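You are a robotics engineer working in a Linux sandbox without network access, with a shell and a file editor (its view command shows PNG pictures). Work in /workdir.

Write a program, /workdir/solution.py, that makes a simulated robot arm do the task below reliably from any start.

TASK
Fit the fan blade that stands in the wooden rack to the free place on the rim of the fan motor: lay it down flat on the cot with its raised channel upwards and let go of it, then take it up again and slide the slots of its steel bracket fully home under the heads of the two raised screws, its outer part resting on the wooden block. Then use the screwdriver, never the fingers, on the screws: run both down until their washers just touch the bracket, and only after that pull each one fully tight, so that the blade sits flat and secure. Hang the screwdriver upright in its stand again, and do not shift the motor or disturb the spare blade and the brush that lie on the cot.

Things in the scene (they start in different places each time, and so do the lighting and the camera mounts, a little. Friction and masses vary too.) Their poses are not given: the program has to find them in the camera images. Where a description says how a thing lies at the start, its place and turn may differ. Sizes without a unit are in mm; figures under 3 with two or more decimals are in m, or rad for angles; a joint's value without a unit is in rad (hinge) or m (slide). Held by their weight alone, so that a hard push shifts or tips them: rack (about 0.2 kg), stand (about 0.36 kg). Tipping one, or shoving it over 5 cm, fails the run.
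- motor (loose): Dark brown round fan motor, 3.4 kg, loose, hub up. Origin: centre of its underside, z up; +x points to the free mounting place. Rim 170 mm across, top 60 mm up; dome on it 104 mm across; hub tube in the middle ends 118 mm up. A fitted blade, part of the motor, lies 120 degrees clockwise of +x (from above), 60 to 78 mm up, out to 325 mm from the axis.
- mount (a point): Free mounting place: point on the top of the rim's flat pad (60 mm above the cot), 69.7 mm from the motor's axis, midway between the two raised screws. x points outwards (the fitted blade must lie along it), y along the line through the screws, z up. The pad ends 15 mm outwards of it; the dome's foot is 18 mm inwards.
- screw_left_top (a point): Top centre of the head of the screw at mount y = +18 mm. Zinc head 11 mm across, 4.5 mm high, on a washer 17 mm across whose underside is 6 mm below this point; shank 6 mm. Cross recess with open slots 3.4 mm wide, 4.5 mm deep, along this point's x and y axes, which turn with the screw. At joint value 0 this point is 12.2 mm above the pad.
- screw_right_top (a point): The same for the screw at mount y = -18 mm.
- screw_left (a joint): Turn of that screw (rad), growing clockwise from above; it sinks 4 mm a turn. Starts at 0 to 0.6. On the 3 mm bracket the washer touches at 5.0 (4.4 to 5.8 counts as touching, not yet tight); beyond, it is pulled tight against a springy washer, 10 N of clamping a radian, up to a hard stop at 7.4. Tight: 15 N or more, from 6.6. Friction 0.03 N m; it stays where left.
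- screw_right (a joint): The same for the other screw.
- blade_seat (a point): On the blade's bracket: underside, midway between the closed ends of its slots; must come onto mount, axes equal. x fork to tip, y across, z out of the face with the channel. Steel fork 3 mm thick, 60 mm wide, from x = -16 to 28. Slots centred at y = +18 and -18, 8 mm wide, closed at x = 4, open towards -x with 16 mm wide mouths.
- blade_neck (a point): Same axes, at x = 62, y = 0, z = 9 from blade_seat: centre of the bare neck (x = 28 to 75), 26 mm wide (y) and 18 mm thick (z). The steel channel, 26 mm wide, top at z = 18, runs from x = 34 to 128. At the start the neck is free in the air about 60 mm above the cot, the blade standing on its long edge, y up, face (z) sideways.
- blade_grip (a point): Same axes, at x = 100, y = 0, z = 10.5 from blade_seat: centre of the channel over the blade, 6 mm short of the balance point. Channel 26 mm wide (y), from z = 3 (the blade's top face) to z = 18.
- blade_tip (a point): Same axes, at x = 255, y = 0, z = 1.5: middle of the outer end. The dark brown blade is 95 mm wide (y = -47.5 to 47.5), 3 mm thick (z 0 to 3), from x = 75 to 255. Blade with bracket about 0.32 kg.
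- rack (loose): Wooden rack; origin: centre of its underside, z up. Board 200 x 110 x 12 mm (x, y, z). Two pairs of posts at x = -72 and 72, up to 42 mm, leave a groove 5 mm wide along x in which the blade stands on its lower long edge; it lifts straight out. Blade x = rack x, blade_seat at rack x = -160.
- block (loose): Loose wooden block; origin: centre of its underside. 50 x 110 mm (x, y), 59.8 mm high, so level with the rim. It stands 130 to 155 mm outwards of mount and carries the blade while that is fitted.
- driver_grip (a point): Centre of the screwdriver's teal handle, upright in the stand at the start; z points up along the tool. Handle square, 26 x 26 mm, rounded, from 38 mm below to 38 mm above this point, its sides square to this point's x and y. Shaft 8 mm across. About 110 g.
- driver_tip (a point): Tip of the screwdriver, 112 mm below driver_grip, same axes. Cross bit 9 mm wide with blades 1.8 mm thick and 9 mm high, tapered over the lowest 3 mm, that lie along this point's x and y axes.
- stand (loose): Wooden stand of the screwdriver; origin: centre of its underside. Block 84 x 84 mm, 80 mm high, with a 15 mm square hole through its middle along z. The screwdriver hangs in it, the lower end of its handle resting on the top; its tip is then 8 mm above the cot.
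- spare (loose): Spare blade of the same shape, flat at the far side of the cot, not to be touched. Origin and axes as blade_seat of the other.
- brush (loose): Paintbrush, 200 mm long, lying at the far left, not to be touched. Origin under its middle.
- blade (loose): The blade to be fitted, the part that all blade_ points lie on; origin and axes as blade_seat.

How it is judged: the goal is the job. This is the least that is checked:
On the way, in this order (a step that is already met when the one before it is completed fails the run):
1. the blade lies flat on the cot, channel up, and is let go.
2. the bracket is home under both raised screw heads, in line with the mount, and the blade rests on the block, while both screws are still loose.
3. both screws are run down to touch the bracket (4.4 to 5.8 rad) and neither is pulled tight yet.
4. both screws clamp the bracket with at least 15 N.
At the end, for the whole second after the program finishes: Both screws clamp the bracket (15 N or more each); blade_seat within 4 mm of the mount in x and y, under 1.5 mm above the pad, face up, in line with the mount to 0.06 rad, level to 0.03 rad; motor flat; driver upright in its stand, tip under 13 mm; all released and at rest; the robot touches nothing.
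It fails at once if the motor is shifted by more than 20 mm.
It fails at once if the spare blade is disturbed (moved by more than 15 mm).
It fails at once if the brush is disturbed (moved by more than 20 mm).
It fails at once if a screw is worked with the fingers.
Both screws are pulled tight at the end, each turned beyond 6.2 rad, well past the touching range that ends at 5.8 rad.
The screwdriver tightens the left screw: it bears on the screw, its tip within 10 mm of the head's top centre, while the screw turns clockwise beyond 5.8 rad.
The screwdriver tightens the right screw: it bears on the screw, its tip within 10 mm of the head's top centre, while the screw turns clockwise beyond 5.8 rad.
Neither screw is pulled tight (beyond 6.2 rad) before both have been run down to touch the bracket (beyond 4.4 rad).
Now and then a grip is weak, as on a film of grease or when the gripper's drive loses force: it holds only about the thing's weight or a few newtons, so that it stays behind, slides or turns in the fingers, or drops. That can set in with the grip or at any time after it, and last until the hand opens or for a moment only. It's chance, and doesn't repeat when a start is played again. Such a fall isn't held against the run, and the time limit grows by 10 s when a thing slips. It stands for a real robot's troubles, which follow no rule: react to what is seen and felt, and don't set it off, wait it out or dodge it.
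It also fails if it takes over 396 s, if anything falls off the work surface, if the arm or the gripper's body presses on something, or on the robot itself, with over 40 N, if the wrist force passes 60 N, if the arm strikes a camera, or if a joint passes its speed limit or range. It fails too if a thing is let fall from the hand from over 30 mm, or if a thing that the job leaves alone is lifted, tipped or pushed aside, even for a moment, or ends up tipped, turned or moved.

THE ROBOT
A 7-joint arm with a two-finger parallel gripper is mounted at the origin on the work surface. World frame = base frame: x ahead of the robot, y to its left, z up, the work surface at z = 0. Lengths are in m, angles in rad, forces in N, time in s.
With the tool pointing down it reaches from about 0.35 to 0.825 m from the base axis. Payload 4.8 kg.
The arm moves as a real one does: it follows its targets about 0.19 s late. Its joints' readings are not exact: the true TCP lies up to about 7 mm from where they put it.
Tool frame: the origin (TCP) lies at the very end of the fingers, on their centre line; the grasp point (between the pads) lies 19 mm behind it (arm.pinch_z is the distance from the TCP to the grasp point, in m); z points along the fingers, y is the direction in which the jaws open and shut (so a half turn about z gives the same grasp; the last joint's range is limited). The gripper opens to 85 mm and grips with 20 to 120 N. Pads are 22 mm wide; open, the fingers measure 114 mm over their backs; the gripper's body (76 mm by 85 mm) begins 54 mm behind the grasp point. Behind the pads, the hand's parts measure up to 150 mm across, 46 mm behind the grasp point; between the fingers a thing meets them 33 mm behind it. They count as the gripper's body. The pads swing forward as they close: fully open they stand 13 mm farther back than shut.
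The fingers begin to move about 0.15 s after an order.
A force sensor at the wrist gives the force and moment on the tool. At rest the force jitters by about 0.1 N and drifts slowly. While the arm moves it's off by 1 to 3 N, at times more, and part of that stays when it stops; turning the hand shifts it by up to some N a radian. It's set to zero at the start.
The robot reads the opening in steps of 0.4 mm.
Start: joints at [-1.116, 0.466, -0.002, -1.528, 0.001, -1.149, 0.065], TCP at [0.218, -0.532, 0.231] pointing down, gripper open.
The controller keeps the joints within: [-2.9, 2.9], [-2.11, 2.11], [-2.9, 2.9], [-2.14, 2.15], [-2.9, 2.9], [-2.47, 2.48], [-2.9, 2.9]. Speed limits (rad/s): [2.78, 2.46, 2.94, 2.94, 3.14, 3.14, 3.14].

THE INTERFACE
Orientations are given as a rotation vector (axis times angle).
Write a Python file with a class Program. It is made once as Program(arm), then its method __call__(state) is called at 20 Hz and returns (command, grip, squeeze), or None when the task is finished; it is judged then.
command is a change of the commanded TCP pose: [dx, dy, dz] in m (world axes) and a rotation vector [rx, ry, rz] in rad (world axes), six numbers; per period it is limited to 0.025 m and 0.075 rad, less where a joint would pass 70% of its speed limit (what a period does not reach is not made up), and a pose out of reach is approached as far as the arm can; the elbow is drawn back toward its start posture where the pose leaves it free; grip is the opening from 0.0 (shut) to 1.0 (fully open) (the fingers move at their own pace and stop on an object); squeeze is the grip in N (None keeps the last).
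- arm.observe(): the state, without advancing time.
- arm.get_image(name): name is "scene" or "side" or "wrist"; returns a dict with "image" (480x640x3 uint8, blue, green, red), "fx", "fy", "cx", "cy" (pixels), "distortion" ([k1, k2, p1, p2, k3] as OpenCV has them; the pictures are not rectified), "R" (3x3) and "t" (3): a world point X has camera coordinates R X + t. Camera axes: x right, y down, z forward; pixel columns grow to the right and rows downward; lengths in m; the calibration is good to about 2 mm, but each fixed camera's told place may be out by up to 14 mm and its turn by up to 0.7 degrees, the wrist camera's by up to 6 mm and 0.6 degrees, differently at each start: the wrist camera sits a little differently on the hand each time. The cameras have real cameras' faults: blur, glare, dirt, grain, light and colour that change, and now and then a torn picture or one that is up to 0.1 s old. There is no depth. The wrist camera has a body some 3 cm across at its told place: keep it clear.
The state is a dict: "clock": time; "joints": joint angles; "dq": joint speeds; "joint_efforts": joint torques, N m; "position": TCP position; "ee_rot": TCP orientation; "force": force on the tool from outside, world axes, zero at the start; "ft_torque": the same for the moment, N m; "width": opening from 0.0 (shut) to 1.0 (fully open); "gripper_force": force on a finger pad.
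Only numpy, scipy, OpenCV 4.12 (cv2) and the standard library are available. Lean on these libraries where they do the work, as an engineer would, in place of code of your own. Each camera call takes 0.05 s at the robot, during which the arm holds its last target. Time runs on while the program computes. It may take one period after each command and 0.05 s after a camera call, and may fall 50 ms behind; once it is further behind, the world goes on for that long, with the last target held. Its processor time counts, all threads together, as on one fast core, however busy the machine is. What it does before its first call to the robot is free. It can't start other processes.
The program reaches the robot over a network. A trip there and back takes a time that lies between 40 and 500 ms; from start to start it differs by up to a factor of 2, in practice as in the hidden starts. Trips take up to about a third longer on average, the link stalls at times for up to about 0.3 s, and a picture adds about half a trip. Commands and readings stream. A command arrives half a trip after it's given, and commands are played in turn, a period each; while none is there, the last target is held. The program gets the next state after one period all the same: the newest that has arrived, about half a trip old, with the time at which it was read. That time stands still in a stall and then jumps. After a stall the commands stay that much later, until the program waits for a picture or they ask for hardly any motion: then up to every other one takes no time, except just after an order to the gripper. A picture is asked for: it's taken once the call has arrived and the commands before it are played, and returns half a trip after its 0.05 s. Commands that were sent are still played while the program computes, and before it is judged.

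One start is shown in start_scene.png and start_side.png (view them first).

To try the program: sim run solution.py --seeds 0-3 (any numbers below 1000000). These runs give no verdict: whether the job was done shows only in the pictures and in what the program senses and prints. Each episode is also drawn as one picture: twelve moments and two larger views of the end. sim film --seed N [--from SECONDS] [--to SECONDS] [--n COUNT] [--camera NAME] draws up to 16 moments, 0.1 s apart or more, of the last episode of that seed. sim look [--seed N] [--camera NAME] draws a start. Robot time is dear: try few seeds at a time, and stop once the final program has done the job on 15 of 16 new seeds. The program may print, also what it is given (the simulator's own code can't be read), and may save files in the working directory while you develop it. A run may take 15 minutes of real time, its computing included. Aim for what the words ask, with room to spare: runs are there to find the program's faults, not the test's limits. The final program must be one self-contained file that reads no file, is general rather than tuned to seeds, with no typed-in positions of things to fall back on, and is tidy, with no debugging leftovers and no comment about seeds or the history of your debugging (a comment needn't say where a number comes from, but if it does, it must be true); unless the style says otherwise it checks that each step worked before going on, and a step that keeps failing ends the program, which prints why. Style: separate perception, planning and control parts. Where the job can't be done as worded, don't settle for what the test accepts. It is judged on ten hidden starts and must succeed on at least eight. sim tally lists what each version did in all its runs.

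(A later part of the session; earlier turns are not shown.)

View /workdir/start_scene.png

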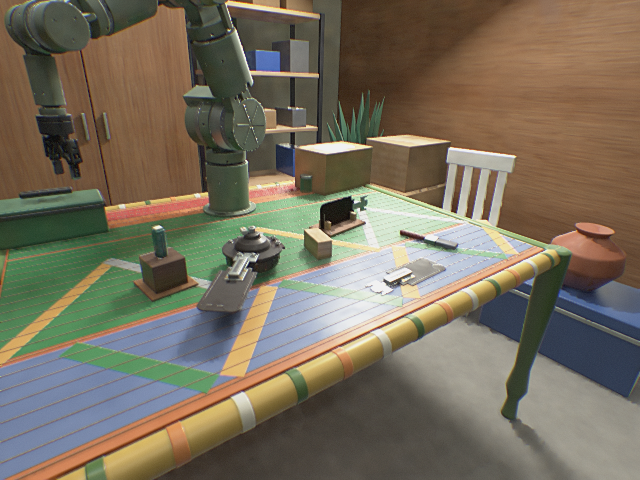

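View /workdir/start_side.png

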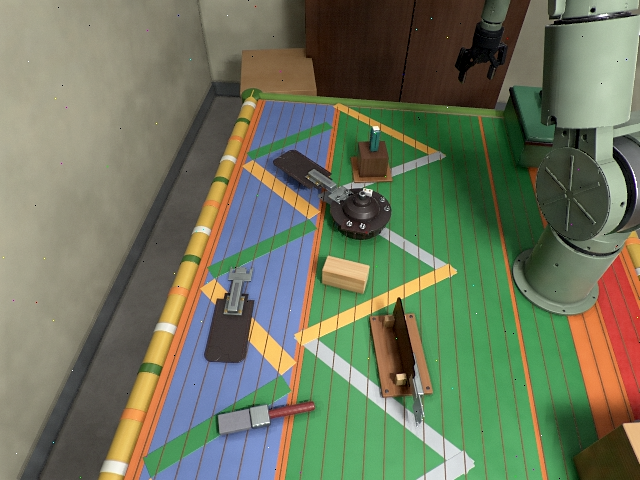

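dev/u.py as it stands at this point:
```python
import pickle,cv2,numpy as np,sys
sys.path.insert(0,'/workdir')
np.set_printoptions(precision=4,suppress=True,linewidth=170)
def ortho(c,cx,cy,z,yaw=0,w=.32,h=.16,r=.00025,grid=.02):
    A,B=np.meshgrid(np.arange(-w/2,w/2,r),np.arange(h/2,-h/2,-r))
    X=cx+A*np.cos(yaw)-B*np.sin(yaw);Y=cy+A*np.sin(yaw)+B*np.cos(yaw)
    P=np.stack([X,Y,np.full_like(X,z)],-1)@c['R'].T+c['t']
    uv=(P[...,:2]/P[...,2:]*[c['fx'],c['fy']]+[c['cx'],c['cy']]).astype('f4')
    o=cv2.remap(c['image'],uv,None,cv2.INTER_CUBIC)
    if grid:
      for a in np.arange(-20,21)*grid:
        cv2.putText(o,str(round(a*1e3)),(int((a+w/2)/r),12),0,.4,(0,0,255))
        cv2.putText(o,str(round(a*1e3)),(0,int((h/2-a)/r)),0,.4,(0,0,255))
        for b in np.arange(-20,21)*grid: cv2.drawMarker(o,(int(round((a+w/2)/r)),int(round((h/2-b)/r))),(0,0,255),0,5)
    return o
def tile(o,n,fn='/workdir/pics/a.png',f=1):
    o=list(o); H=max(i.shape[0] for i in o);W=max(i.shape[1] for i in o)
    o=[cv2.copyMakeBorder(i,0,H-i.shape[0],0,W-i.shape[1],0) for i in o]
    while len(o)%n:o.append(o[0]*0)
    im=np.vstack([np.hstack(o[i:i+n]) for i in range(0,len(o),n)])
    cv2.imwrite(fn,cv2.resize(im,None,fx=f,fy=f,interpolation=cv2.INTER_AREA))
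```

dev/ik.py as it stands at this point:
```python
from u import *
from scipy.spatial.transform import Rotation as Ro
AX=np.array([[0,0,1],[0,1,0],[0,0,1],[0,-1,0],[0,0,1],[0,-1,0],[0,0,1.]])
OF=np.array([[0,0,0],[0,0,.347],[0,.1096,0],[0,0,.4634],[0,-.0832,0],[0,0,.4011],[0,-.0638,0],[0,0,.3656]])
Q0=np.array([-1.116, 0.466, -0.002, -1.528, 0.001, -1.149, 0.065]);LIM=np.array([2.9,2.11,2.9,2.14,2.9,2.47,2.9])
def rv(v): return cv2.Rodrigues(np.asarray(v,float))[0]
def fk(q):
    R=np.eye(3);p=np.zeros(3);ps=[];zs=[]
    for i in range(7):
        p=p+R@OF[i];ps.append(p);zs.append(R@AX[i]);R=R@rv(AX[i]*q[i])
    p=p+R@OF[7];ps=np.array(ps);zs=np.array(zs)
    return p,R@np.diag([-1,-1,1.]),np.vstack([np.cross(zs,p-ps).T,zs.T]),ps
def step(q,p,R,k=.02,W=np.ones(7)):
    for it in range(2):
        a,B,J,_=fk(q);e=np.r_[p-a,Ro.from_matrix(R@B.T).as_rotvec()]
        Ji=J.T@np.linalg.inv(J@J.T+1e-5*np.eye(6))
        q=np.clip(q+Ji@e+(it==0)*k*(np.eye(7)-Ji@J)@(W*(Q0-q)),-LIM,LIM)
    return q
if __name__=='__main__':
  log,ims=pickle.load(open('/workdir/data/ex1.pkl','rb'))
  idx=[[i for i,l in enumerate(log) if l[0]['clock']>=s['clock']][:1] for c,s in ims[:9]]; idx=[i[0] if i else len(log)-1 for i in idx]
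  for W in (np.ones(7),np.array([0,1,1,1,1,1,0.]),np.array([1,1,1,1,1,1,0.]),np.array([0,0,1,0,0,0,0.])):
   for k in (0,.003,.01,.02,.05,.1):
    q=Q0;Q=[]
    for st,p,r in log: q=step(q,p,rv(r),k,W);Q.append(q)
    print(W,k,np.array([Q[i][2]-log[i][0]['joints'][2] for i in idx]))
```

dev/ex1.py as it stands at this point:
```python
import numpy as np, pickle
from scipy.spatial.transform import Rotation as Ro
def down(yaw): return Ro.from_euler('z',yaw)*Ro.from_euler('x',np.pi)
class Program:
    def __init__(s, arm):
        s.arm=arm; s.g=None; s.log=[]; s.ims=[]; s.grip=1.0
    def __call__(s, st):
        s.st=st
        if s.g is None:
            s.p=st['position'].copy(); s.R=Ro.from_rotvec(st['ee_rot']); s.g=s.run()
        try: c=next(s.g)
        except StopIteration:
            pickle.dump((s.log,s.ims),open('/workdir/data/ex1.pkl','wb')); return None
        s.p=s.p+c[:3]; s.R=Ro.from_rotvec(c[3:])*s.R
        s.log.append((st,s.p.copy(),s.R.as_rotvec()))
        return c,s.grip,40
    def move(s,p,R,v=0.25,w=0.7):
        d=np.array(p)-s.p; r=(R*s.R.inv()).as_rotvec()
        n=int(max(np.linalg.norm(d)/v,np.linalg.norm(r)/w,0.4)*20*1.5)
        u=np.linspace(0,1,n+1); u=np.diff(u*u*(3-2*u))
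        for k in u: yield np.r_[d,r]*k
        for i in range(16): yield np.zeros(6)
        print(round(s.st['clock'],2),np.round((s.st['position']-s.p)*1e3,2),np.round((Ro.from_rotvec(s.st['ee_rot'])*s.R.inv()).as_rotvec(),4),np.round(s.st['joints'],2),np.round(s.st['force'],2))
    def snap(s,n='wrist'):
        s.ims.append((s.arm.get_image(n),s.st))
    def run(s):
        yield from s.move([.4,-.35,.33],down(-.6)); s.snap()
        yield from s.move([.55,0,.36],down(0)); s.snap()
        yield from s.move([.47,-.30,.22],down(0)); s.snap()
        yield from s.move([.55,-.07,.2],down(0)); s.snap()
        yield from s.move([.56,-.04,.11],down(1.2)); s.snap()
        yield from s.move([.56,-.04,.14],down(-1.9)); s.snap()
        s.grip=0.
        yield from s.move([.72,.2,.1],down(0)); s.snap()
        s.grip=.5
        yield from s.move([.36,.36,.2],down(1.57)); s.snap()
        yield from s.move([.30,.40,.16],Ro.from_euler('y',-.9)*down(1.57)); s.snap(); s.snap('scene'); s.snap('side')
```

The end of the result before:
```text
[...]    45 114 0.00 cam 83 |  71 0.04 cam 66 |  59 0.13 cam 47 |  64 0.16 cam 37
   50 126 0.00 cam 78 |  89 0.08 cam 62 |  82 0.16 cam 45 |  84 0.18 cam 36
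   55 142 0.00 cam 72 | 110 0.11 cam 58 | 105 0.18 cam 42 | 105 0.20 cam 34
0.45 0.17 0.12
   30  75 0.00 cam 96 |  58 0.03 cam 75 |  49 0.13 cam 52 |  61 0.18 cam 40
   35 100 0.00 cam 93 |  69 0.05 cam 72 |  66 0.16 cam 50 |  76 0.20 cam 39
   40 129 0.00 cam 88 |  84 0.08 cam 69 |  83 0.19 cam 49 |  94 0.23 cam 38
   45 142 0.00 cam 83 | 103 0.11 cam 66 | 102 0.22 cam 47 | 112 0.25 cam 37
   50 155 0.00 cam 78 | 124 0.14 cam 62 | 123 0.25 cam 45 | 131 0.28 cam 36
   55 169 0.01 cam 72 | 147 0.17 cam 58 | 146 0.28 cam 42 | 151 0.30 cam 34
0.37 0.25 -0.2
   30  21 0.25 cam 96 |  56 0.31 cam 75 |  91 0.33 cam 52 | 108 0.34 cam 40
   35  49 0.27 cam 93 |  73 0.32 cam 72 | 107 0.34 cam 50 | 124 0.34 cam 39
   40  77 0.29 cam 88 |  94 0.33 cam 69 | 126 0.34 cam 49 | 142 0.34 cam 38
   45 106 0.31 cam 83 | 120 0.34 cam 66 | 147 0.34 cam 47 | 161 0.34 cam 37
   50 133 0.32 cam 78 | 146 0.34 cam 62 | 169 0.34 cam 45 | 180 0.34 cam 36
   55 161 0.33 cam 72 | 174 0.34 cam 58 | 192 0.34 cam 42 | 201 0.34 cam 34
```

```bash
cd /workdir; python3 - <<'E'
s=open('dev/ex1.py').read()
s=s[:s.index('    def run')]+'''    def run(s):
        s.snap()
        for p in ([.45,-.25,.30],[.52,0,.34],[.45,.25,.30]):
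            yield from s.move(p,down(0)); s.snap()
'''
s=s.replace("pickle.dump((s.log,s.ims),open('/workdir/data/ex1.pkl','wb'))","fn='/workdir/data/tmp_%d.pkl'%s.ims[0][0]['image'].sum(); print(fn); pickle.dump((s.log,s.ims),open(fn,'wb'))").replace("        print(round","        (round").replace("(s.arm.get_image(n),s.st)","(s.arm.get_image(n),s.arm.observe())")
open('dev/ex2.py','w').write(s)
E
cat > dev/ren.py <<'E'
import re,os,sys
t=open('/tmp/o.txt').read()
for blk in re.split(r'(?m)^(?=seed \d+:)',t):
    m=re.match(r'seed (\d+):',blk); f=re.search(r'/workdir/data/tmp_\d+.pkl',blk)
    if m and f: os.rename(f[0],f'/workdir/data/{sys.argv[1]}{m[1]}.pkl')
E
time sim run dev/ex2.py --seeds 1-9 > /tmp/o.txt; python3 dev/ren.py o
mkdir -p src; cat > src/1_geom.py <<'E'
"""Fit a fan blade to its motor and screw it down.

The file has five parts: geometry, shapes of the things, perception, planning and
control. The job itself is a generator that yields one motion command per period.
Poses are 4x4 matrices; lengths are in metres unless marked as millimetres.
"""
from collections import deque, namedtuple

import cv2
import numpy as np
from scipy import fft, ndimage
from scipy.spatial.transform import Rotation

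cv2.setNumThreads(1)

# ------------------------------------------------------------------ geometry

MM = 1e-3
EX, EY, EZ = np.eye(3)


def pose(position=(0, 0, 0), rotvec=(0, 0, 0)):
    T = np.eye(4)
    T[:3, :3] = cv2.Rodrigues(np.asarray(rotvec, float))[0]
    T[:3, 3] = position
    return T


def shift(x=0.0, y=0.0, z=0.0):
    return pose((x, y, z))


def turn(axis, angle):
    return pose(rotvec=np.multiply(axis, angle))


def inv(T):
    return np.linalg.inv(T)


def apply(T, points):
    return np.asarray(points) @ T[:3, :3].T + T[:3, 3]


def origin(T):
    return T[:3, 3].copy()


def rotvec_of(T):
    return Rotation.from_matrix(T[:3, :3]).as_rotvec()


def yaw_of(T):
    return np.arctan2(T[1, 0], T[0, 0])


def wrap(angle, period=2 * np.pi):
    return (angle + period / 2) % period - period / 2


def unit(v):
    return v / np.maximum(np.linalg.norm(v, axis=-1, keepdims=True), 1e-12)


def pointing_down(position, yaw):
    """Tool pose with the fingers down and the camera side towards `yaw`."""
    return pose(position, yaw * EZ) @ turn(EX, np.pi)


E
cat > src/2_shapes.py <<'E'
# -------------------------------------------------------------------- shapes

class Shape:
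    """Edges of a rigid thing as sample points, and the boxes that can hide them.

    The building methods take millimetres.
    """

    def __init__(self, spacing=4.0):
        self.spacing = spacing
        self.points = np.empty((0, 3))
        self.tangents = np.empty((0, 3))
        self.radii = np.empty(0)
        self.solids = np.empty((0, 2, 3))

    def _add(self, points, tangents, radius=0.0):
        self.points = np.vstack([self.points, points * MM])
        self.tangents = np.vstack([self.tangents, np.broadcast_to(tangents, points.shape)])
        self.radii = np.r_[self.radii, np.full(len(points), radius * MM)]
        return self

    def line(self, a, b, radius=0.0):
        a, b = np.array(a, float), np.array(b, float)
        n = max(1, round(np.linalg.norm(b - a) / self.spacing))
        return self._add(a + np.outer((np.arange(n) + 0.5) / n, b - a), unit(b - a), radius)

    def rod(self, a, b, radius):
        """The two outlines of a round bar, wherever it is seen from."""
        return self.line(a, b, radius).line(a, b, -radius)

    def path(self, corners, z):
        for a, b in zip(corners, corners[1:]):
            self.line((*a, z), (*b, z))
        return self

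    def rectangle(self, x0, x1, y0, y1, z):
        return self.path([(x0, y0), (x1, y0), (x1, y1), (x0, y1), (x0, y0)], z)

    def arc(self, centre, radius, start=0.0, end=2 * np.pi):
        n = max(4, round(abs(end - start) * radius / self.spacing))
        a = start + (end - start) * (np.arange(n) + 0.5) / n
        return self._add(centre + radius * np.c_[np.cos(a), np.sin(a), 0 * a],
                         np.c_[-np.sin(a), np.cos(a), 0 * a])

    def solid(self, x0, x1, y0, y1, z0, z1):
        box = np.sort([[x0, y0, z0], [x1, y1, z1]], axis=0) * MM
        self.solids = np.concatenate([self.solids, [box]])
        return self

    def box(self, x0, x1, y0, y1, z0, z1):
        for x in (x0, x1):
            for y in (y0, y1):
                self.line((x, y, z0), (x, y, z1))
        self.rectangle(x0, x1, y0, y1, z0).rectangle(x0, x1, y0, y1, z1)
        return self.solid(x0, x1, y0, y1, z0, z1)

    def attach(self, other, T, solid=True):
        """Add another shape; its boxes can follow only through quarter turns."""
        self.points = np.vstack([self.points, apply(T, other.points)])
        self.tangents = np.vstack([self.tangents, other.tangents @ T[:3, :3].T])
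        self.radii = np.r_[self.radii, other.radii]
        if solid:
            self.solids = np.concatenate([self.solids, np.sort(apply(T, other.solids), axis=1)])
        return self


def blade_shape():
    s = Shape(5.0)
    for k in (1, -1):
        s.path([(68, 14 * k), (68, 30 * k), (85, 30 * k), (85, 47.5 * k), (235, 47.5 * k)], 3)
        s.arc((235, 27.5 * k, 3), 20, 0, k * np.pi / 2)
    s.path([(255, -27.5), (255, 27.5)], 3)
    s.spacing = 2.5
    for k in (1, -1):
        s.path([(-16, 30 * k), (28, 30 * k), (28, 14 * k)], 3)
        s.path([(-7, 22 * k), (4, 22 * k), (4, 14 * k), (-7, 14 * k)], 3)
        s.path([(76, 15 * k), (76, 22 * k), (131, 22 * k), (131, 15 * k)], 4)
    s.path([(-16, -10), (-16, 10)], 3)
    s.rectangle(34, 128, -13, 13, 18)
    return s.solid(34, 128, -13, 13, 0, 18).solid(85, 250, -47.5, 47.5, 1, 3)


def motor_shape():
    s = Shape().arc((0, 0, 60), 85, 0.5, 3.75).arc((0, 0, 60), 85, -1.65, -0.5)
    s.path([(77, -37), (85, -37), (85, 37), (77, 37)], 60)
    s.spacing = 2.5
    for y in (-18, 18):
        s.arc((69.7, y, 67.5), 8.5)
    s.attach(BLADE, turn(EZ, -2 * np.pi / 3) @ MOUNT_ON_MOTOR, solid=False)
    return s.solid(-32, 32, -32, 32, 60, 90).solid(-35, 12, -12, 25, 90, 118)


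def rack_shape():
    s = Shape().rectangle(-100, 100, -55, 55, 12)
    return s.solid(-100, 100, -55, 55, 0, 12).solid(-75, 92, -1.5, 1.5, 12, 107)


def fingers_shape():
    """Outline of the two pads when the hand is fully open, in the tool frame."""
    s = Shape(1.0)
    for k in (1, -1):
        inner, outer, tip = 42.6 * k, 50.1 * k, -13.4
        s.line((11, inner + k, tip), (11, outer - k, tip))
        s.line((9, inner, tip), (-9, inner, tip))
        s.line((-11, inner, tip - 3), (-11, inner, tip - 30))
        s.line((11, outer, tip - 2), (11, outer, tip - 10))
    return s


def hand_solids(opening):
    """Boxes round the gripper's parts in the tool frame, for an opening of 0 to 1."""
    gap, tip = 42.5 * opening, -fingertip_setback(opening) / MM
    s = Shape().solid(-38, 38, -45, 45, -170, -85)
    for k in (1, -1):
        s.solid(-12.5, 12.5, (gap - 1) * k, (gap + 9) * k, tip - 40, tip + 1)
        s.solid(-9, 9, gap * k, (gap + 16) * k, tip - 40, tip - 2)
        s.solid(-21, 21, (gap - 1) * k, (gap + 35) * k, tip - 65, tip - 38)
        s.solid(-21, 21, 0, 72 * k, -130, tip - 55)
    return s.solids


def fingertip_setback(opening):
    """How far behind the TCP the fingers end: the pads swing on 57 mm links."""
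    return (56.8 - np.sqrt(57.15 ** 2 - (42.5 * opening - 5.6) ** 2)) * MM


MOUNT_ON_MOTOR = shift(0.0697, 0, 0.060)
BLADE_IN_RACK = shift(-0.160, 0.0015, 0.0595) @ turn(EX, np.pi / 2)
DRIVER_IN_STAND = shift(z=0.120)
DRIVER_LENGTH = 0.112           # from the handle's centre to the tip

BLADE = blade_shape()
MOTOR = motor_shape()
RACK = rack_shape()
BLOCK = Shape().box(-25, 25, -55, 55, 0, 59.8)
STAND = Shape().box(-42, 42, -42, 42, 8, 80).rectangle(-60, 60, -60, 60, 8)
FINGERS = fingers_shape()


E
cat > src/3_percep.py <<'E'
# ---------------------------------------------------------------- perception

Fit = namedtuple("Fit", "pose support")


def hidden(eye, points, solids):
    """Which points have one of the boxes between them and the eye."""
    if not len(solids):
        return np.zeros(len(points), bool)
    walls = solids + np.array([[0.3 * MM], [-0.3 * MM]]) - eye
    t = walls[None] / (points - eye + 1e-12)[:, None, None]
    enter, leave = t.min(2).max(2), t.max(2).min(2)
    return ((enter < leave) & (enter < 1) & (leave > 0)).any(1)


class View:
    """A wrist picture with the poses of the camera and the hand that took it."""

    def __init__(self, shot, camera, tool, opening):
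        self.focal = np.array([shot["fx"], shot["fy"]])
        self.centre = np.array([shot["cx"], shot["cy"]])
        raw = shot["image"]
        median = cv2.medianBlur(raw, 3)
        self.image = np.where(cv2.absdiff(raw, median) > 70, median, raw).astype(np.float32)
        if np.any(shot["distortion"]):
            K = np.array([[shot["fx"], 0, shot["cx"]], [0, shot["fy"], shot["cy"]], [0, 0, 1]])
            self.image = cv2.undistort(self.image, K, np.asarray(shot["distortion"]))
        self.camera, self.tool, self.hand = camera, tool, hand_solids(opening)

    def project(self, points):
        p = apply(inv(self.camera), points)
        return p[..., :2] / np.maximum(p[..., 2:], 1e-3) * self.focal + self.centre

    def sample(self, pixels):
        return cv2.remap(self.image, pixels.astype(np.float32), None, cv2.INTER_CUBIC,
                         borderMode=cv2.BORDER_REPLICATE)

    def sees(self, points):
        """Which points are inside the picture and not behind the hand."""
        uv = self.project(points)
        inside = ((uv > 4) & (uv < np.array(self.image.shape[1::-1]) - 5)).all(1)
        to_tool = inv(self.tool)
        return inside & ~hidden(origin(to_tool @ self.camera), apply(to_tool, points), self.hand)

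    def edges_of(self, shape, T):
        """The shape's visible edge points and tangents, in its own frame."""
        eye = origin(inv(T) @ self.camera)
        points = shape.points + shape.radii[:, None] * unit(np.cross(shape.tangents, shape.points - eye))
        keep = self.sees(apply(T, points)) & ~hidden(eye, points, shape.solids)
        return points[keep], shape.tangents[keep]

    def edge_peaks(self, pixels, normals, reach):
        """Offsets and strengths (0 to 1) of the colour steps along each normal."""
        steps = np.arange(-reach - 2, reach + 2.1, 0.5)
        line = pixels[:, None] + steps[:, None] * normals[:, None]
        along = (normals[:, ::-1] * [1, -1])[:, None]
        colour = np.mean([self.sample(line + k * along) for k in (-1.5, -0.5, 0.5, 1.5)], axis=0)
        slope = np.linalg.norm(ndimage.gaussian_filter1d(colour, 1.2, axis=1, order=1), axis=2)
        before, here, after = slope[:, 3:-5], slope[:, 4:-4], slope[:, 5:-3]
        vertex = 0.25 * (after - before) / np.maximum(2 * here - before - after, 1e-6)
        peak = (here > before) & (here >= after)
        faint = 1.0 + 0.035 * colour.mean((1, 2))[:, None]
        return steps[4:-4] + peak * vertex, peak * here ** 2 / (here ** 2 + faint ** 2)


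def refine(shape, views, guess, spread, reach=8.0, pivot=(0, 0, 0)):
    """Pull a shape's edges onto the edges in the pictures.

    `spread` is the uncertainty of the guess: three shifts and three turns about
    `pivot`, in the shape's own axes. `reach` is the search distance in pixels.
    """
    def placed(x):
        return guess @ pose(pivot + x[:3], x[3:]) @ pose(np.negative(pivot))

    spread, x, support = np.asarray(spread, float), np.zeros(6), 0.0
    for width in np.geomspace(reach / 2, 0.8, 5):
        rows, peaks = [], []
        for view in views:
            T = placed(x * spread)
            points, tangents = view.edges_of(shape, T)
            if len(points) < 8:
                continue
            uv = view.project(apply(T, points))
            normals = unit(view.project(apply(T, points + MM * tangents)) - uv)[:, ::-1] * [1, -1]
            moved = [view.project(apply(placed((x + d) * spread), points)) for d in 0.01 * np.eye(6)]
            rows.append(((moved - uv) * normals).sum(2).T / 0.01)
            peaks.append(view.edge_peaks(uv, normals, np.ceil(2 * width + 1)))
        if not rows:
            return Fit(guess, 0.0)
        J, (offsets, strengths) = np.vstack(rows), np.concatenate(peaks, axis=1)
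        each, step = np.arange(len(J)), np.zeros(6)
        for _ in range(5):
            votes = strengths * np.exp(-0.5 * ((offsets - (J @ step)[:, None]) / width) ** 2)
            best = votes.argmax(1)
            weighted = J.T * votes[each, best]
            step = np.linalg.solve(weighted @ J + 4 * np.eye(6), weighted @ offsets[each, best] - 4 * x)
        x, support = x + step, votes[each, best].mean()
    return Fit(placed(x * spread), support)


class Survey:
    """Finds upright things anywhere in the arm's work area from a few overviews."""

    CELL = 0.004
    CORNER = np.array([0.0, -0.64])
    SIZE = (256, 320)

    def __init__(self, views):
        self.views = views
        self.spectra = {}

    def _spectrum(self, height):
        """Transform of the edge directions (as doubled angles) in a level plane."""
        if height not in self.spectra:
            xy = np.moveaxis(np.indices(2 * np.array(self.SIZE)), 0, 2) * self.CELL / 2 + self.CORNER
            grid = np.dstack([xy, np.full(xy.shape[:2], height)])
            total, count = np.zeros(self.SIZE, np.complex64), np.zeros(self.SIZE, np.float32)
            for view in self.views:
                plan = cv2.pyrDown(np.log(view.sample(view.project(grid)).clip(0) + 15))
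                g = cv2.Sobel(plan, -1, 0, 1) + 1j * cv2.Sobel(plan, -1, 1, 0)
                doubled = (g * g).sum(2)
                coarse = grid[4::8, 4::8]
                seen = view.sees(coarse.reshape(-1, 3)).reshape(coarse.shape[:2]).repeat(4, 0).repeat(4, 1)
                total += seen * doubled / (np.abs(doubled) + 1.0)
                count += seen
            self.spectra[height] = fft.fft2(total / np.maximum(count, 1))
        return self.spectra[height]

    def candidates(self, shape, rest, count):
        """Best places and turns for a shape that rests in the pose `rest`."""
        points, tangents = apply(rest, shape.points), shape.tangents @ rest[:3, :3].T
        level = np.abs(tangents[:, 2]) < 0.3
        middle = np.r_[points[:, :2].mean(0), 0]
        xy = (points[level] - middle) @ [1, 1j, 0] / self.CELL
        normals = tangents[level] @ [1j, -1, 0]
        heights = np.round(points[level, 2], 2)
        yaws = np.linspace(-np.pi, np.pi, 90, endpoint=False)
        scores = []
        for spin in np.exp(1j * yaws):
            product = 0
            for height in np.unique(heights):
                cells, template = np.round(xy[heights == height] * spin), np.zeros(self.SIZE, np.complex64)
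                np.add.at(template, (cells.real.astype(int), cells.imag.astype(int)),
                          (normals[heights == height] * spin) ** 2)
                product = product + self._spectrum(height) * fft.fft2(template).conj()
            scores.append(fft.ifft2(product).real)
        best, which = np.max(scores, axis=0), np.argmax(scores, axis=0)
        tops = np.argwhere(best == ndimage.maximum_filter(best, 5))
        tops = tops[np.argsort(-best[tuple(tops.T)])[:count]]
        return [pose(np.r_[top * self.CELL + self.CORNER, 0], yaws[which[tuple(top)]] * EZ) @ pose(-middle) @ rest
                for top in tops]

    def find(self, shape, rest=np.eye(4), count=5):
        """Fits of the shape, best first."""
        spread = np.abs(np.array([[0.01, 0.01, 0.003], [0.003, 0.003, 0.1]]) @ rest[:3, :3]).ravel()
        fits = [refine(shape, self.views, T, spread, 6) for T in self.candidates(shape, rest, count)]
        return sorted(fits, key=lambda fit: -fit.support)


TOLD_CAMERA = pose((0.0812, -0.01057, -0.14313), (-0.25188, -0.25042, 1.55583))


E
cat src/[123]*.py > dev/P.py; cd dev; cat >> u.py <<'E'
def draw(P,view,items,f=2,crop=None):
    g=255/max(np.percentile(view.image,97),60)
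    im=cv2.resize(np.clip(view.image*g,0,255).astype('u1'),None,fx=f,fy=f,interpolation=cv2.INTER_CUBIC);al=[]
    for sh,T in items:
        p,_=view.edges_of(sh,T)
        for u in (view.project(P.apply(T,p))+.5)*f-.5: cv2.circle(im,tuple(np.round(u).astype(int)),1,(255,0,255),-1);al.append(u)
    if crop and al:
        c=((np.max(al,0)+np.min(al,0))/2); im=cv2.getRectSubPix(im,crop,(float(round(c[0]))+.5,float(round(c[1]))+.5))
    return im
def mkview(P,c,w,mount=None):
    T=np.eye(4);T[:3,:3]=c['R'];T[:3,3]=c['t'];cam=P.inv(T);tool=cam@P.inv(P.TOLD_CAMERA)
    return P.View(c,tool@(P.TOLD_CAMERA if mount is None else mount),tool,w)
E
cat > t1.py <<'E'
from u import *
import P,time
o=[];fo=[]
for s in range(1,10):
    log,ims=pickle.load(open(f'/workdir/data/o{s}.pkl','rb'))
    vs=[P.View(c,P.TOLD_CAMERA,np.eye(4),1) for c,_ in ims]
    for v in vs: v.hand=np.empty((0,2,3))
    sp=[.004]*3+[.006]*3
    print(s,[np.round(P.refine(P.FINGERS,[v],np.eye(4),sp,12).pose[:3,3]*1e3,1) for v in vs])
    f=P.refine(P.FINGERS,vs[1:],np.eye(4),sp,12);print('  ',f.pose[:3,3]*1e3,P.rotvec_of(f.pose),f.support)
    fo.append(draw(P,vs[2],[(P.FINGERS,f.pose)],3,(640,220)))
    vs=[mkview(P,c,1,P.inv(f.pose)@P.TOLD_CAMERA) for c,_ in ims[1:]]
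    S=P.Survey(vs);it=[]
    for n in 'MOTOR RACK STAND BLADE BLOCK'.split():
        t=time.time();fs=S.find(getattr(P,n));it.append((getattr(P,n),fs[0].pose))
        print('  ',n,fs[0].pose[:3,3],round(P.yaw_of(fs[0].pose),3),np.round([f.support for f in fs],2),round(time.time()-t,2))
    o.append(draw(P,vs[1],it,1))
tile(o,3);tile(fo,3,'/workdir/pics/b.png')
E
python3 t1.py
```

View /workdir/pics/a.png

View /workdir/pics/b.png

```text
1 [array([-6.6, -1.2,  3.8]), array([-1.9, -3.8, -2. ]), array([-2. , -3.8, -1.8]), array([-2. , -3.9, -1.7])]
   [-2.0223 -3.8722 -1.8491] [ 0.0028 -0.0016 -0.0018] 0.7952487454705501
   MOTOR [ 0.5685 -0.0681 -0.0032] 1.513 [0.74 0.37 0.33 0.33 0.29] 1.36
   RACK [ 0.0662  0.3211 -0.0001] -1.555 [0.92 0.76 0.65 0.62 0.45] 0.58
   STAND [ 0.4823 -0.3644 -0.0029] -0.178 [0.77 0.49 0.35 0.3  0.29] 0.57
   BLADE [0.5991 0.5396 0.0009] 1.584 [0.4  0.38 0.34 0.27 0.26] 0.75
   BLOCK [ 0.5825  0.1393 -0.0032] -1.648 [0.72 0.43 0.43 0.43 0.4 ] 0.39
2 [array([-3.8,  1. , -0.4]), array([-4.3,  1. , -0.9]), array([-4.3,  1. , -0.7]), array([-4.4,  1. , -0.8])]
   [-4.4163  1.0074 -0.834 ] [-0.002  -0.002  -0.0004] 0.74045767413034
   MOTOR [ 0.5396 -0.1397 -0.0025] 1.224 [0.62 0.37 0.26 0.24 0.23] 1.17
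   RACK [ 0.0723  0.2929 -0.0005] -1.571 [0.69 0.61 0.6  0.44 0.44] 0.53
   STAND [ 0.5051 -0.313  -0.003 ] -0.24 [0.66 0.29 0.26 0.25 0.23] 0.56
   BLADE [ 0.7549  0.0644 -0.0023] 1.452 [0.7  0.37 0.33 0.24 0.23] 0.81
   BLOCK [ 0.6072  0.0652 -0.001 ] -1.981 [0.47 0.43 0.36 0.31 0.26] 0.41
3 [array([ 1. ,  0.3, -3. ]), array([ 0.6,  0.3, -3.3]), array([ 0.7,  0.3, -3.2]), array([ 0.6,  0.3, -3.2])]
   [ 0.4424  0.2861 -3.4245] [ 0.0028 -0.0028 -0.0029] 0.7701127355379518
   MOTOR [ 0.5045 -0.1663 -0.0036] 1.445 [0.71 0.33 0.26 0.26 0.22] 1.13
   RACK [ 0.0671  0.325  -0.0002] -1.554 [0.74 0.71 0.65 0.57 0.41] 0.53
   STAND [ 0.4771 -0.3865 -0.0021] -0.151 [0.61 0.4  0.34 0.33 0.27] 0.59
   BLADE [ 0.4269 -0.5696  0.0022] 1.352 [0.35 0.29 0.26 0.25 0.25] 0.82
   BLOCK [ 0.5292  0.0356 -0.0021] -1.736 [0.62 0.4  0.39 0.38 0.38] 0.37
4 [array([1.5, 0.2, 3.9]), array([1.2, 0.2, 3.6]), array([1.3, 0.2, 3.7]), array([1.1, 0.2, 3.6])]
   [1.0151 0.1704 3.6671] [ 0.0043 -0.003  -0.0046] 0.7457193517257692
   MOTOR [ 0.5464 -0.1458 -0.0033] 1.262 [0.72 0.41 0.37 0.3  0.28] 1.17
   RACK [ 0.4481  0.2356 -0.0041] -1.593 [0.82 0.74 0.72 0.58 0.42] 0.54
   STAND [ 0.5248 -0.3764 -0.0018] -3.051 [0.72 0.34 0.31 0.26 0.24] 0.56
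   BLADE [ 0.5964 -0.2322 -0.0016] -0.825 [0.44 0.33 0.29 0.26 0.24] 0.86
   BLOCK [ 0.6137  0.0598 -0.0023] -1.917 [0.58 0.39 0.38 0.37 0.33] 0.5
5 [array([3.7, 1.6, 1.4]), array([3.6, 1.6, 1.3]), array([3.9, 1.6, 1.4]), array([3.7, 1.7, 1.3])]
   [3.7445 1.6174 1.3609] [ 0.0004 -0.0024 -0.0001] 0.767796311807244
   MOTOR [ 0.5116 -0.1233 -0.0036] 1.387 [0.68 0.38 0.3  0.29 0.24] 1.14
   RACK [ 0.3897  0.2329 -0.0029] -1.828 [0.77 0.56 0.56 0.54 0.54] 0.51
   STAND [ 0.4812 -0.3676 -0.0024] -1.932 [0.63 0.37 0.35 0.34 0.3 ] 0.59
   BLADE [ 0.1597  0.3672 -0.0003] -1.607 [0.41 0.34 0.31 0.28 0.26] 0.8
   BLOCK [ 0.5503  0.075  -0.001 ] -1.822 [0.56 0.42 0.36 0.33 0.31] 0.45
6 [array([ 0.9,  2. , -5. ]), array([-0.1,  2.1, -5.8]), array([ 1.2,  2.1, -5.1]), array([ 0.9,  2.1, -5.1])]
   [-0.2975  1.9784 -5.7043] [ 0.0012 -0.0031 -0.0032] 0.7201964790216492
   MOTOR [ 0.5785 -0.1561 -0.0034] 1.187 [0.72 0.46 0.42 0.4  0.4 ] 1.41
   RACK [ 0.5687 -0.5195 -0.0069] -1.568 [0.72 0.72 0.71 0.6  0.58] 0.48
   STAND [ 0.4206 -0.3969 -0.0032] -0.032 [0.72 0.58 0.56 0.41 0.31] 0.48
   BLADE [ 0.6372 -0.2424 -0.0007] -0.978 [0.47 0.38 0.38 0.38 0.38] 0.8
   BLOCK [ 0.6589  0.0542 -0.0029] -1.976 [0.71 0.58 0.38 0.38 0.36] 0.43
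7 [array([ 0.5, -1.5, -2. ]), array([ 0.4, -1.5, -2.2]), array([ 0.4, -1.5, -2.2]), array([ 0.3, -1.5, -2.2])]
   [ 0.2661 -1.5093 -2.2791] [ 0.0023 -0.0023 -0.003 ] 0.7387189767309522
   MOTOR [ 0.5323 -0.0482 -0.0029] 1.317 [0.74 0.29 0.26 0.24 0.23] 1.21
   RACK [ 0.3957  0.2739 -0.0034] -1.553 [0.8  0.78 0.64 0.56 0.5 ] 0.52
   STAND [ 0.5223 -0.3954 -0.001 ] -1.103 [0.69 0.33 0.33 0.3  0.28] 0.54
   BLADE [ 0.7955  0.038  -0.0022] 1.725 [0.76 0.33 0.31 0.29 0.23] 0.83
   BLOCK [ 0.5775  0.1559 -0.0028] -1.768 [0.65 0.43 0.4  0.39 0.38] 0.39
8 [array([-0.7, -1.9, -2.2]), array([-0.6, -1.8, -2.4]), array([-1.7, -2. , -3. ]), array([-0.5, -1.9, -2.5])]
   [-1.6765 -1.928  -2.8767] [-0.0013 -0.0042  0.001 ] 0.6462447284171066
   MOTOR [ 0.5775 -0.1222 -0.0027] 1.411 [0.66 0.31 0.29 0.27 0.23] 1.17
   RACK [ 0.0733  0.3168 -0.0005] -1.555 [0.89 0.64 0.6  0.58 0.54] 0.51
   STAND [ 0.4497 -0.3279 -0.0019] -2.987 [0.77 0.36 0.3  0.3  0.28] 0.71
   BLADE [0.0892 0.4122 0.0002] -1.594 [0.42 0.36 0.22 0.21 0.2 ] 0.87
   BLOCK [ 0.6116  0.098  -0.002 ] -1.736 [0.56 0.4  0.38 0.34 0.33] 0.51
9 [array([ 0. ,  2.7, -2.9]), array([ 0.3,  2.7, -3. ]), array([ 0.5,  2.7, -2.9]), array([ 0.4,  2.7, -2.9])]
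   [ 0.2988  2.6602 -3.0612] [ 0.0003 -0.0017 -0.0011] 0.7402702288750602
   MOTOR [ 0.5116 -0.1148 -0.0028] 1.561 [0.71 0.3  0.29 0.28 0.23] 1.27
   RACK [ 0.3726  0.2648 -0.0044] -1.774 [0.74 0.69 0.67 0.64 0.57] 0.55
   STAND [ 0.5066 -0.3195 -0.0035] -1.27 [0.72 0.37 0.34 0.33 0.24] 0.57
   BLADE [ 0.5865 -0.1737  0.001 ] -0.585 [0.37 0.28 0.23 0.23 0.22] 0.88
   BLOCK [ 0.5046  0.1042 -0.0022] -1.504 [0.62 0.43 0.43 0.4  0.26] 0.44

real	1m4.325s
user	0m0.028s
sys	0m0.006s
```

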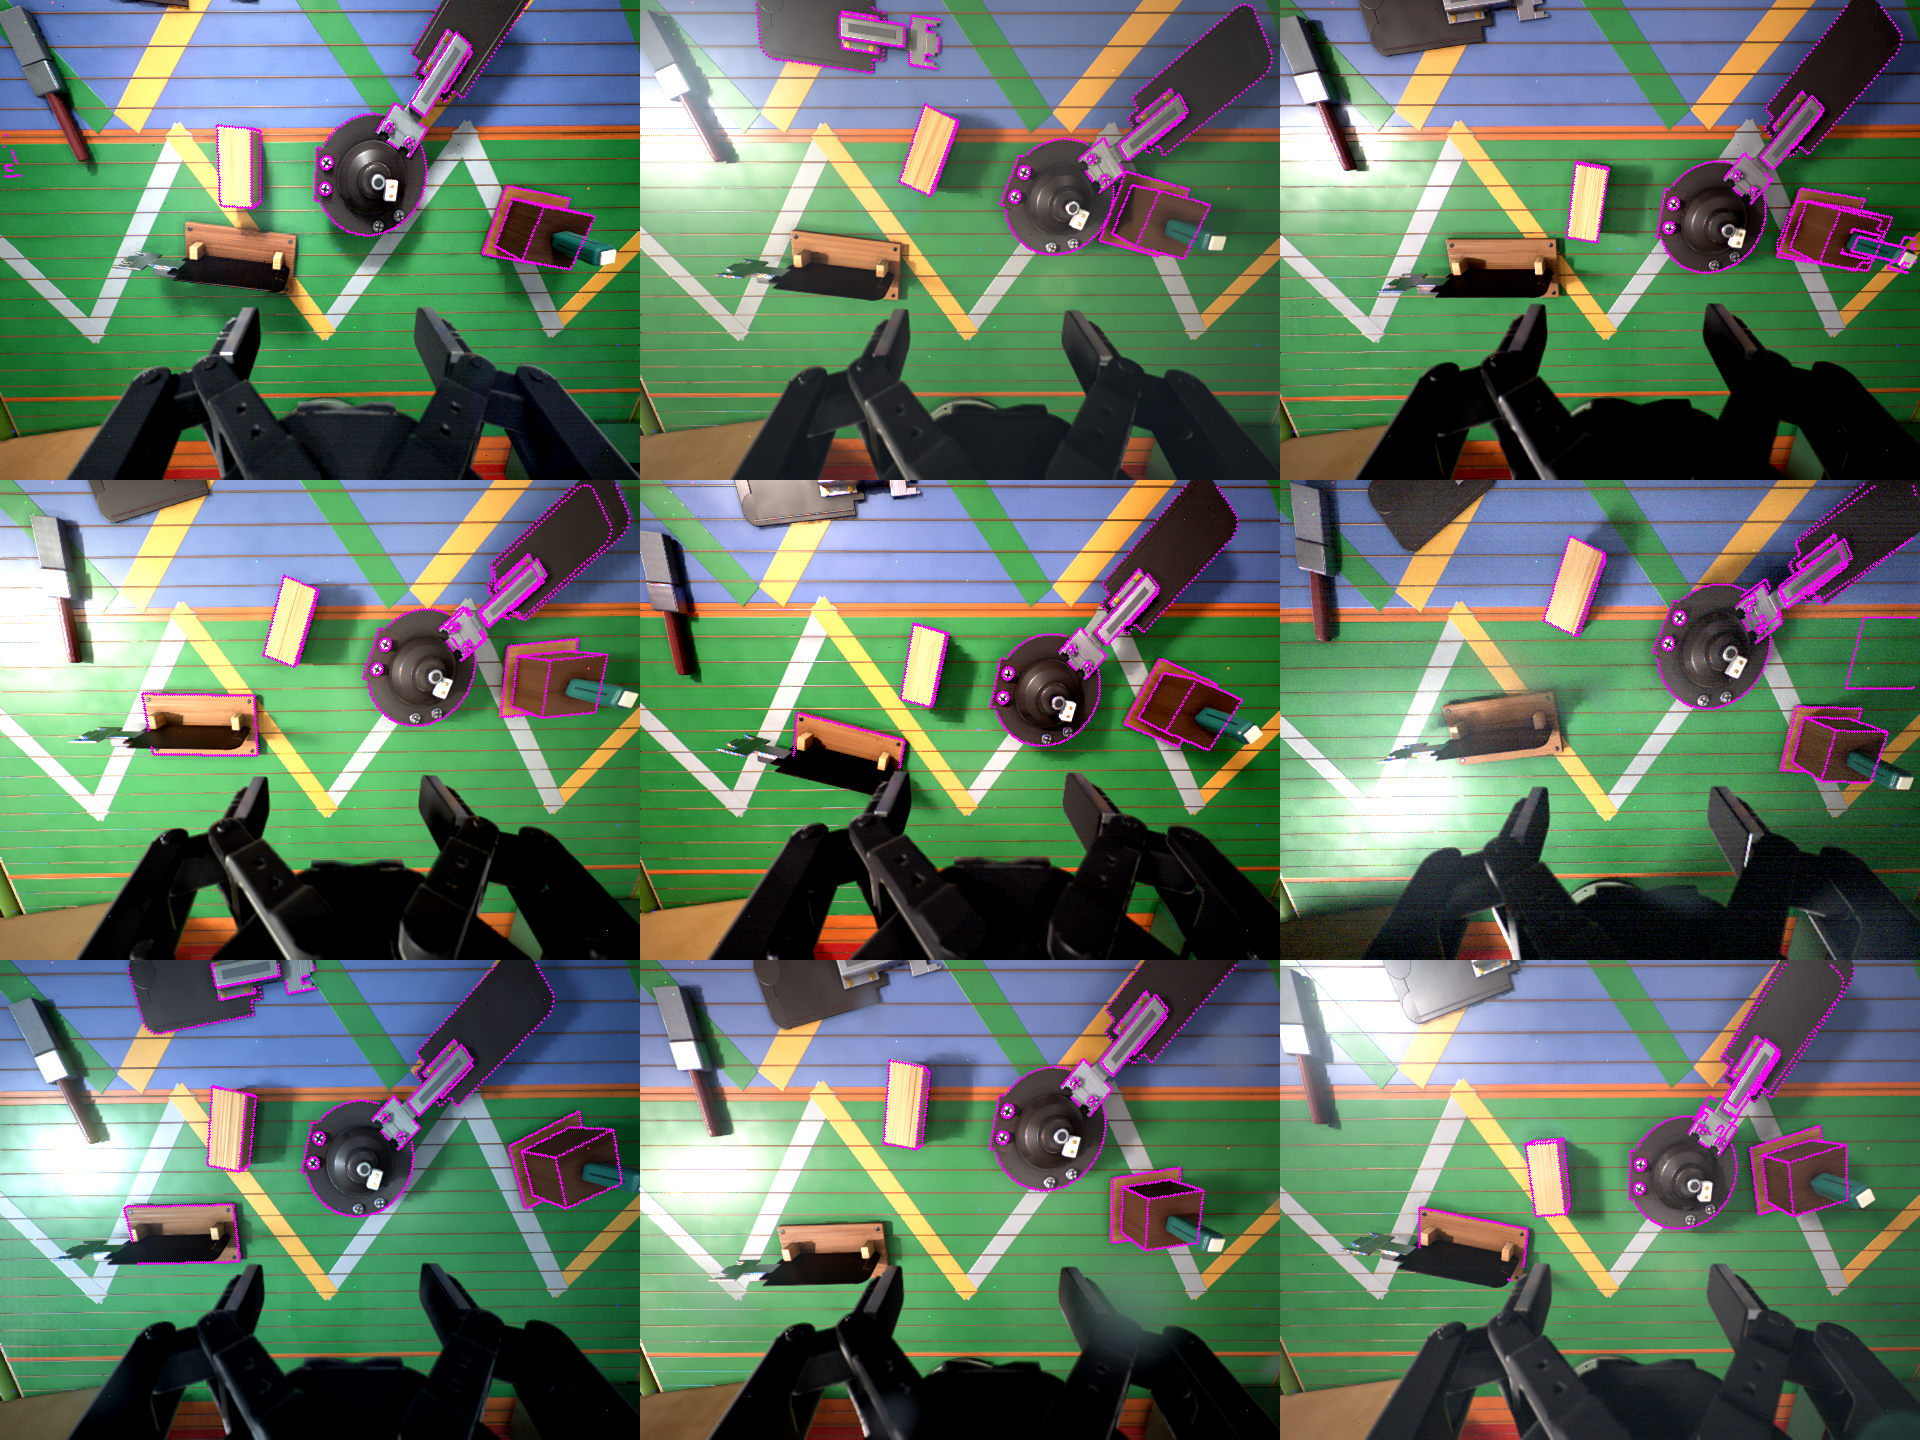

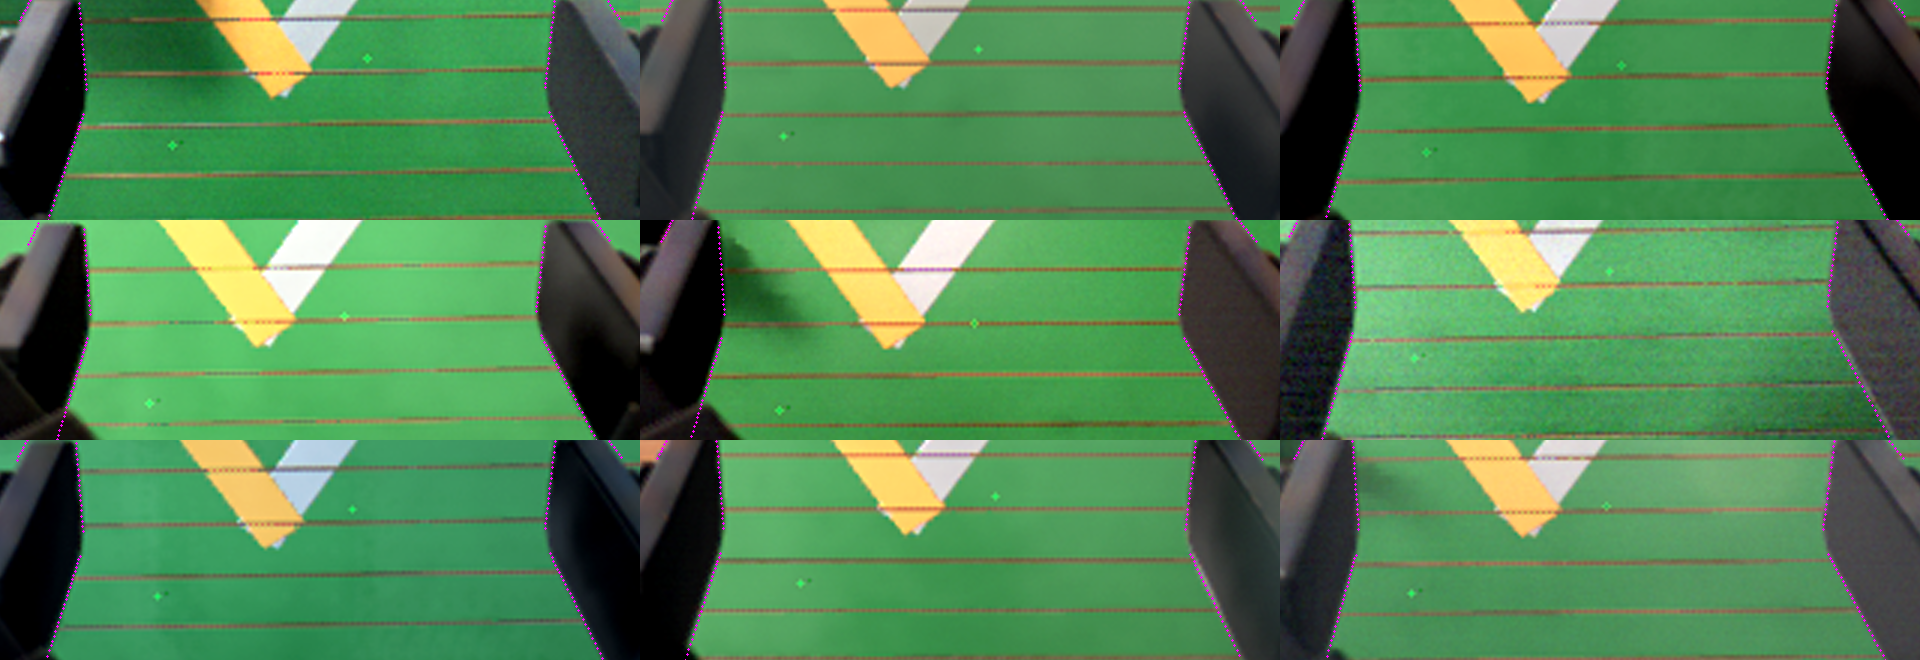

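```bash
cd /workdir/dev; cat > ba.py <<'E'
from ik import *
import P
from scipy.optimize import least_squares
def corr(sh,v,T,sp,reach):
    f=P.refine(sh,[v],T,sp,reach); p,t=v.edges_of(sh,f.pose)
    if len(p)<60 or f.support<.4: return None
    uv=v.project(P.apply(f.pose,p)); n=P.unit(v.project(P.apply(f.pose,p+1e-3*t))-uv)[:,::-1]*[1,-1]
    o,s=v.edge_peaks(uv,n,2); w=s*np.exp(-.5*o**2); b=w.argmax(1); e=np.arange(len(b)); k=w[e,b]>.4; k[1::2]=False
    return p[k],(uv+o[e,b][:,None]*n)[k],n[k]
D=[]
for s in range(10):
    log,ims=pickle.load(open(f'/workdir/data/o{s}.pkl' if s else '/workdir/data/ex1.pkl','rb')); ims=ims[:9]
    vs=[P.View(c,P.TOLD_CAMERA,np.eye(4),1) for c,_ in ims[1:4]]
    for v in vs: v.hand=np.empty((0,2,3))
    sp=[.004]*3+[.006]*3
    f=P.refine(P.FINGERS,vs,np.eye(4),sp,12); fc=[corr(P.FINGERS,v,f.pose,sp,3) for v in vs]
    vs=[mkview(P,c,st['width'],P.inv(f.pose)@P.TOLD_CAMERA) for c,st in ims]
    S=P.Survey(vs[1:4] if s else vs[:2]); R2=P.Shape().attach(P.RACK,np.eye(4)).attach(P.BLADE,P.BLADE_IN_RACK)
    shs=[P.MOTOR,P.STAND,P.BLOCK]; Ts=[S.find(sh,count=2)[0].pose for sh in shs]
    shs.append(P.RACK);Ts.append([f.pose for f in S.find(R2) if f.pose[0,3]>.3 and f.pose[1,3]>0][0])
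    C=[(i,j,corr(shs[j],v,Ts[j],[.005,.005,.005,.005,.005,.02],8)) for i,v in enumerate(vs) for j in range(4)]
    D.append((vs,[fk(st['joints'])[2] for c,st in ims],Ts,[c for c in C if c[2]],[c for c in fc if c]))
def res1(g,x,d):
    vs,Js,Ts,C,fc=d; M=P.TOLD_CAMERA@P.pose(x[:3]*.003,x[3:6]*.005); v=vs[0]
    def pr(p):
        u=p[:,:2]/p[:,2:]; u=u*(1+g[4]*.01*(u**2).sum(1,keepdims=True)); return u*v.focal*(1+g[:2]*.01)+v.centre+g[2:4]*2
    r=[]
    for p,uv,n in fc:
        p=p+np.c_[0*p[:,0]+g[7],np.sign(p[:,1])*g[5],0*p[:,0]+g[6]]*1e-3; r.append(((pr(P.apply(P.inv(M),p))-uv)*n).sum(1))
    for i,j,(p,uv,n) in C:
        e=Js[i]@x[6:13]*.003; T=vs[i].tool.copy(); T[:3,3]+=e[:3]; T[:3,:3]=rv(e[3:])@T[:3,:3]
        o=x[13+3*j:16+3*j]*.02; O=P.pose([Ts[j][0,3]+o[0],Ts[j][1,3]+o[1],0],[0,0,P.yaw_of(Ts[j])+o[2]*5])
        r.append(((pr(P.apply(P.inv(T@M)@O,p))-uv)*n).sum(1))
    return np.r_[np.concatenate(r),x]
g=np.zeros(8);X=np.zeros((10,25))
for it in range(4):
    H=np.zeros((258,258));b=np.zeros(258);H[:8,:8]=np.eye(8);b[:8]=-g
    for s,d in enumerate(D):
        z=np.r_[g,X[s]];r=res1(g,X[s],d);J=np.array([(res1((z+e)[:8],(z+e)[8:],d)-r)/.01 for e in np.eye(33)*.01]).T
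        ix=np.r_[:8,8+25*s:33+25*s];H[np.ix_(ix,ix)]+=J.T@J;b[ix]-=J.T@r
    dz=np.linalg.solve(H,b);g+=dz[:8];X+=dz[8:].reshape(10,25)
print('fx% fy% cx/2 cy/2 k1% gap tipz x',g,np.sqrt(np.diag(np.linalg.inv(H)))[:8])
for s,d in enumerate(D): print(s,np.round(X[s,:3]*3,1),np.round(X[s,3:6]*5,1),np.round(X[s,6:13]*3,1),np.round(d[1][2]@X[s,6:13]*3,1),res1(g,X[s],d)[:-25].std())
E
python3 ba.py
```

```text
Traceback (most recent call last):
  File "/workdir/dev/ba.py", line 20, in <module>
    shs.append(P.RACK);Ts.append([f.pose for f in S.find(R2) if f.pose[0,3]>.3 and f.pose[1,3]>0][0])
                                 ~~~~~~~~~~~~~~~~~~~~~~~~~~~~~~~~~~~~~~~~~~~~~~~~~~~~~~~~~~~~~~~~^^^
IndexError: list index out of range
```

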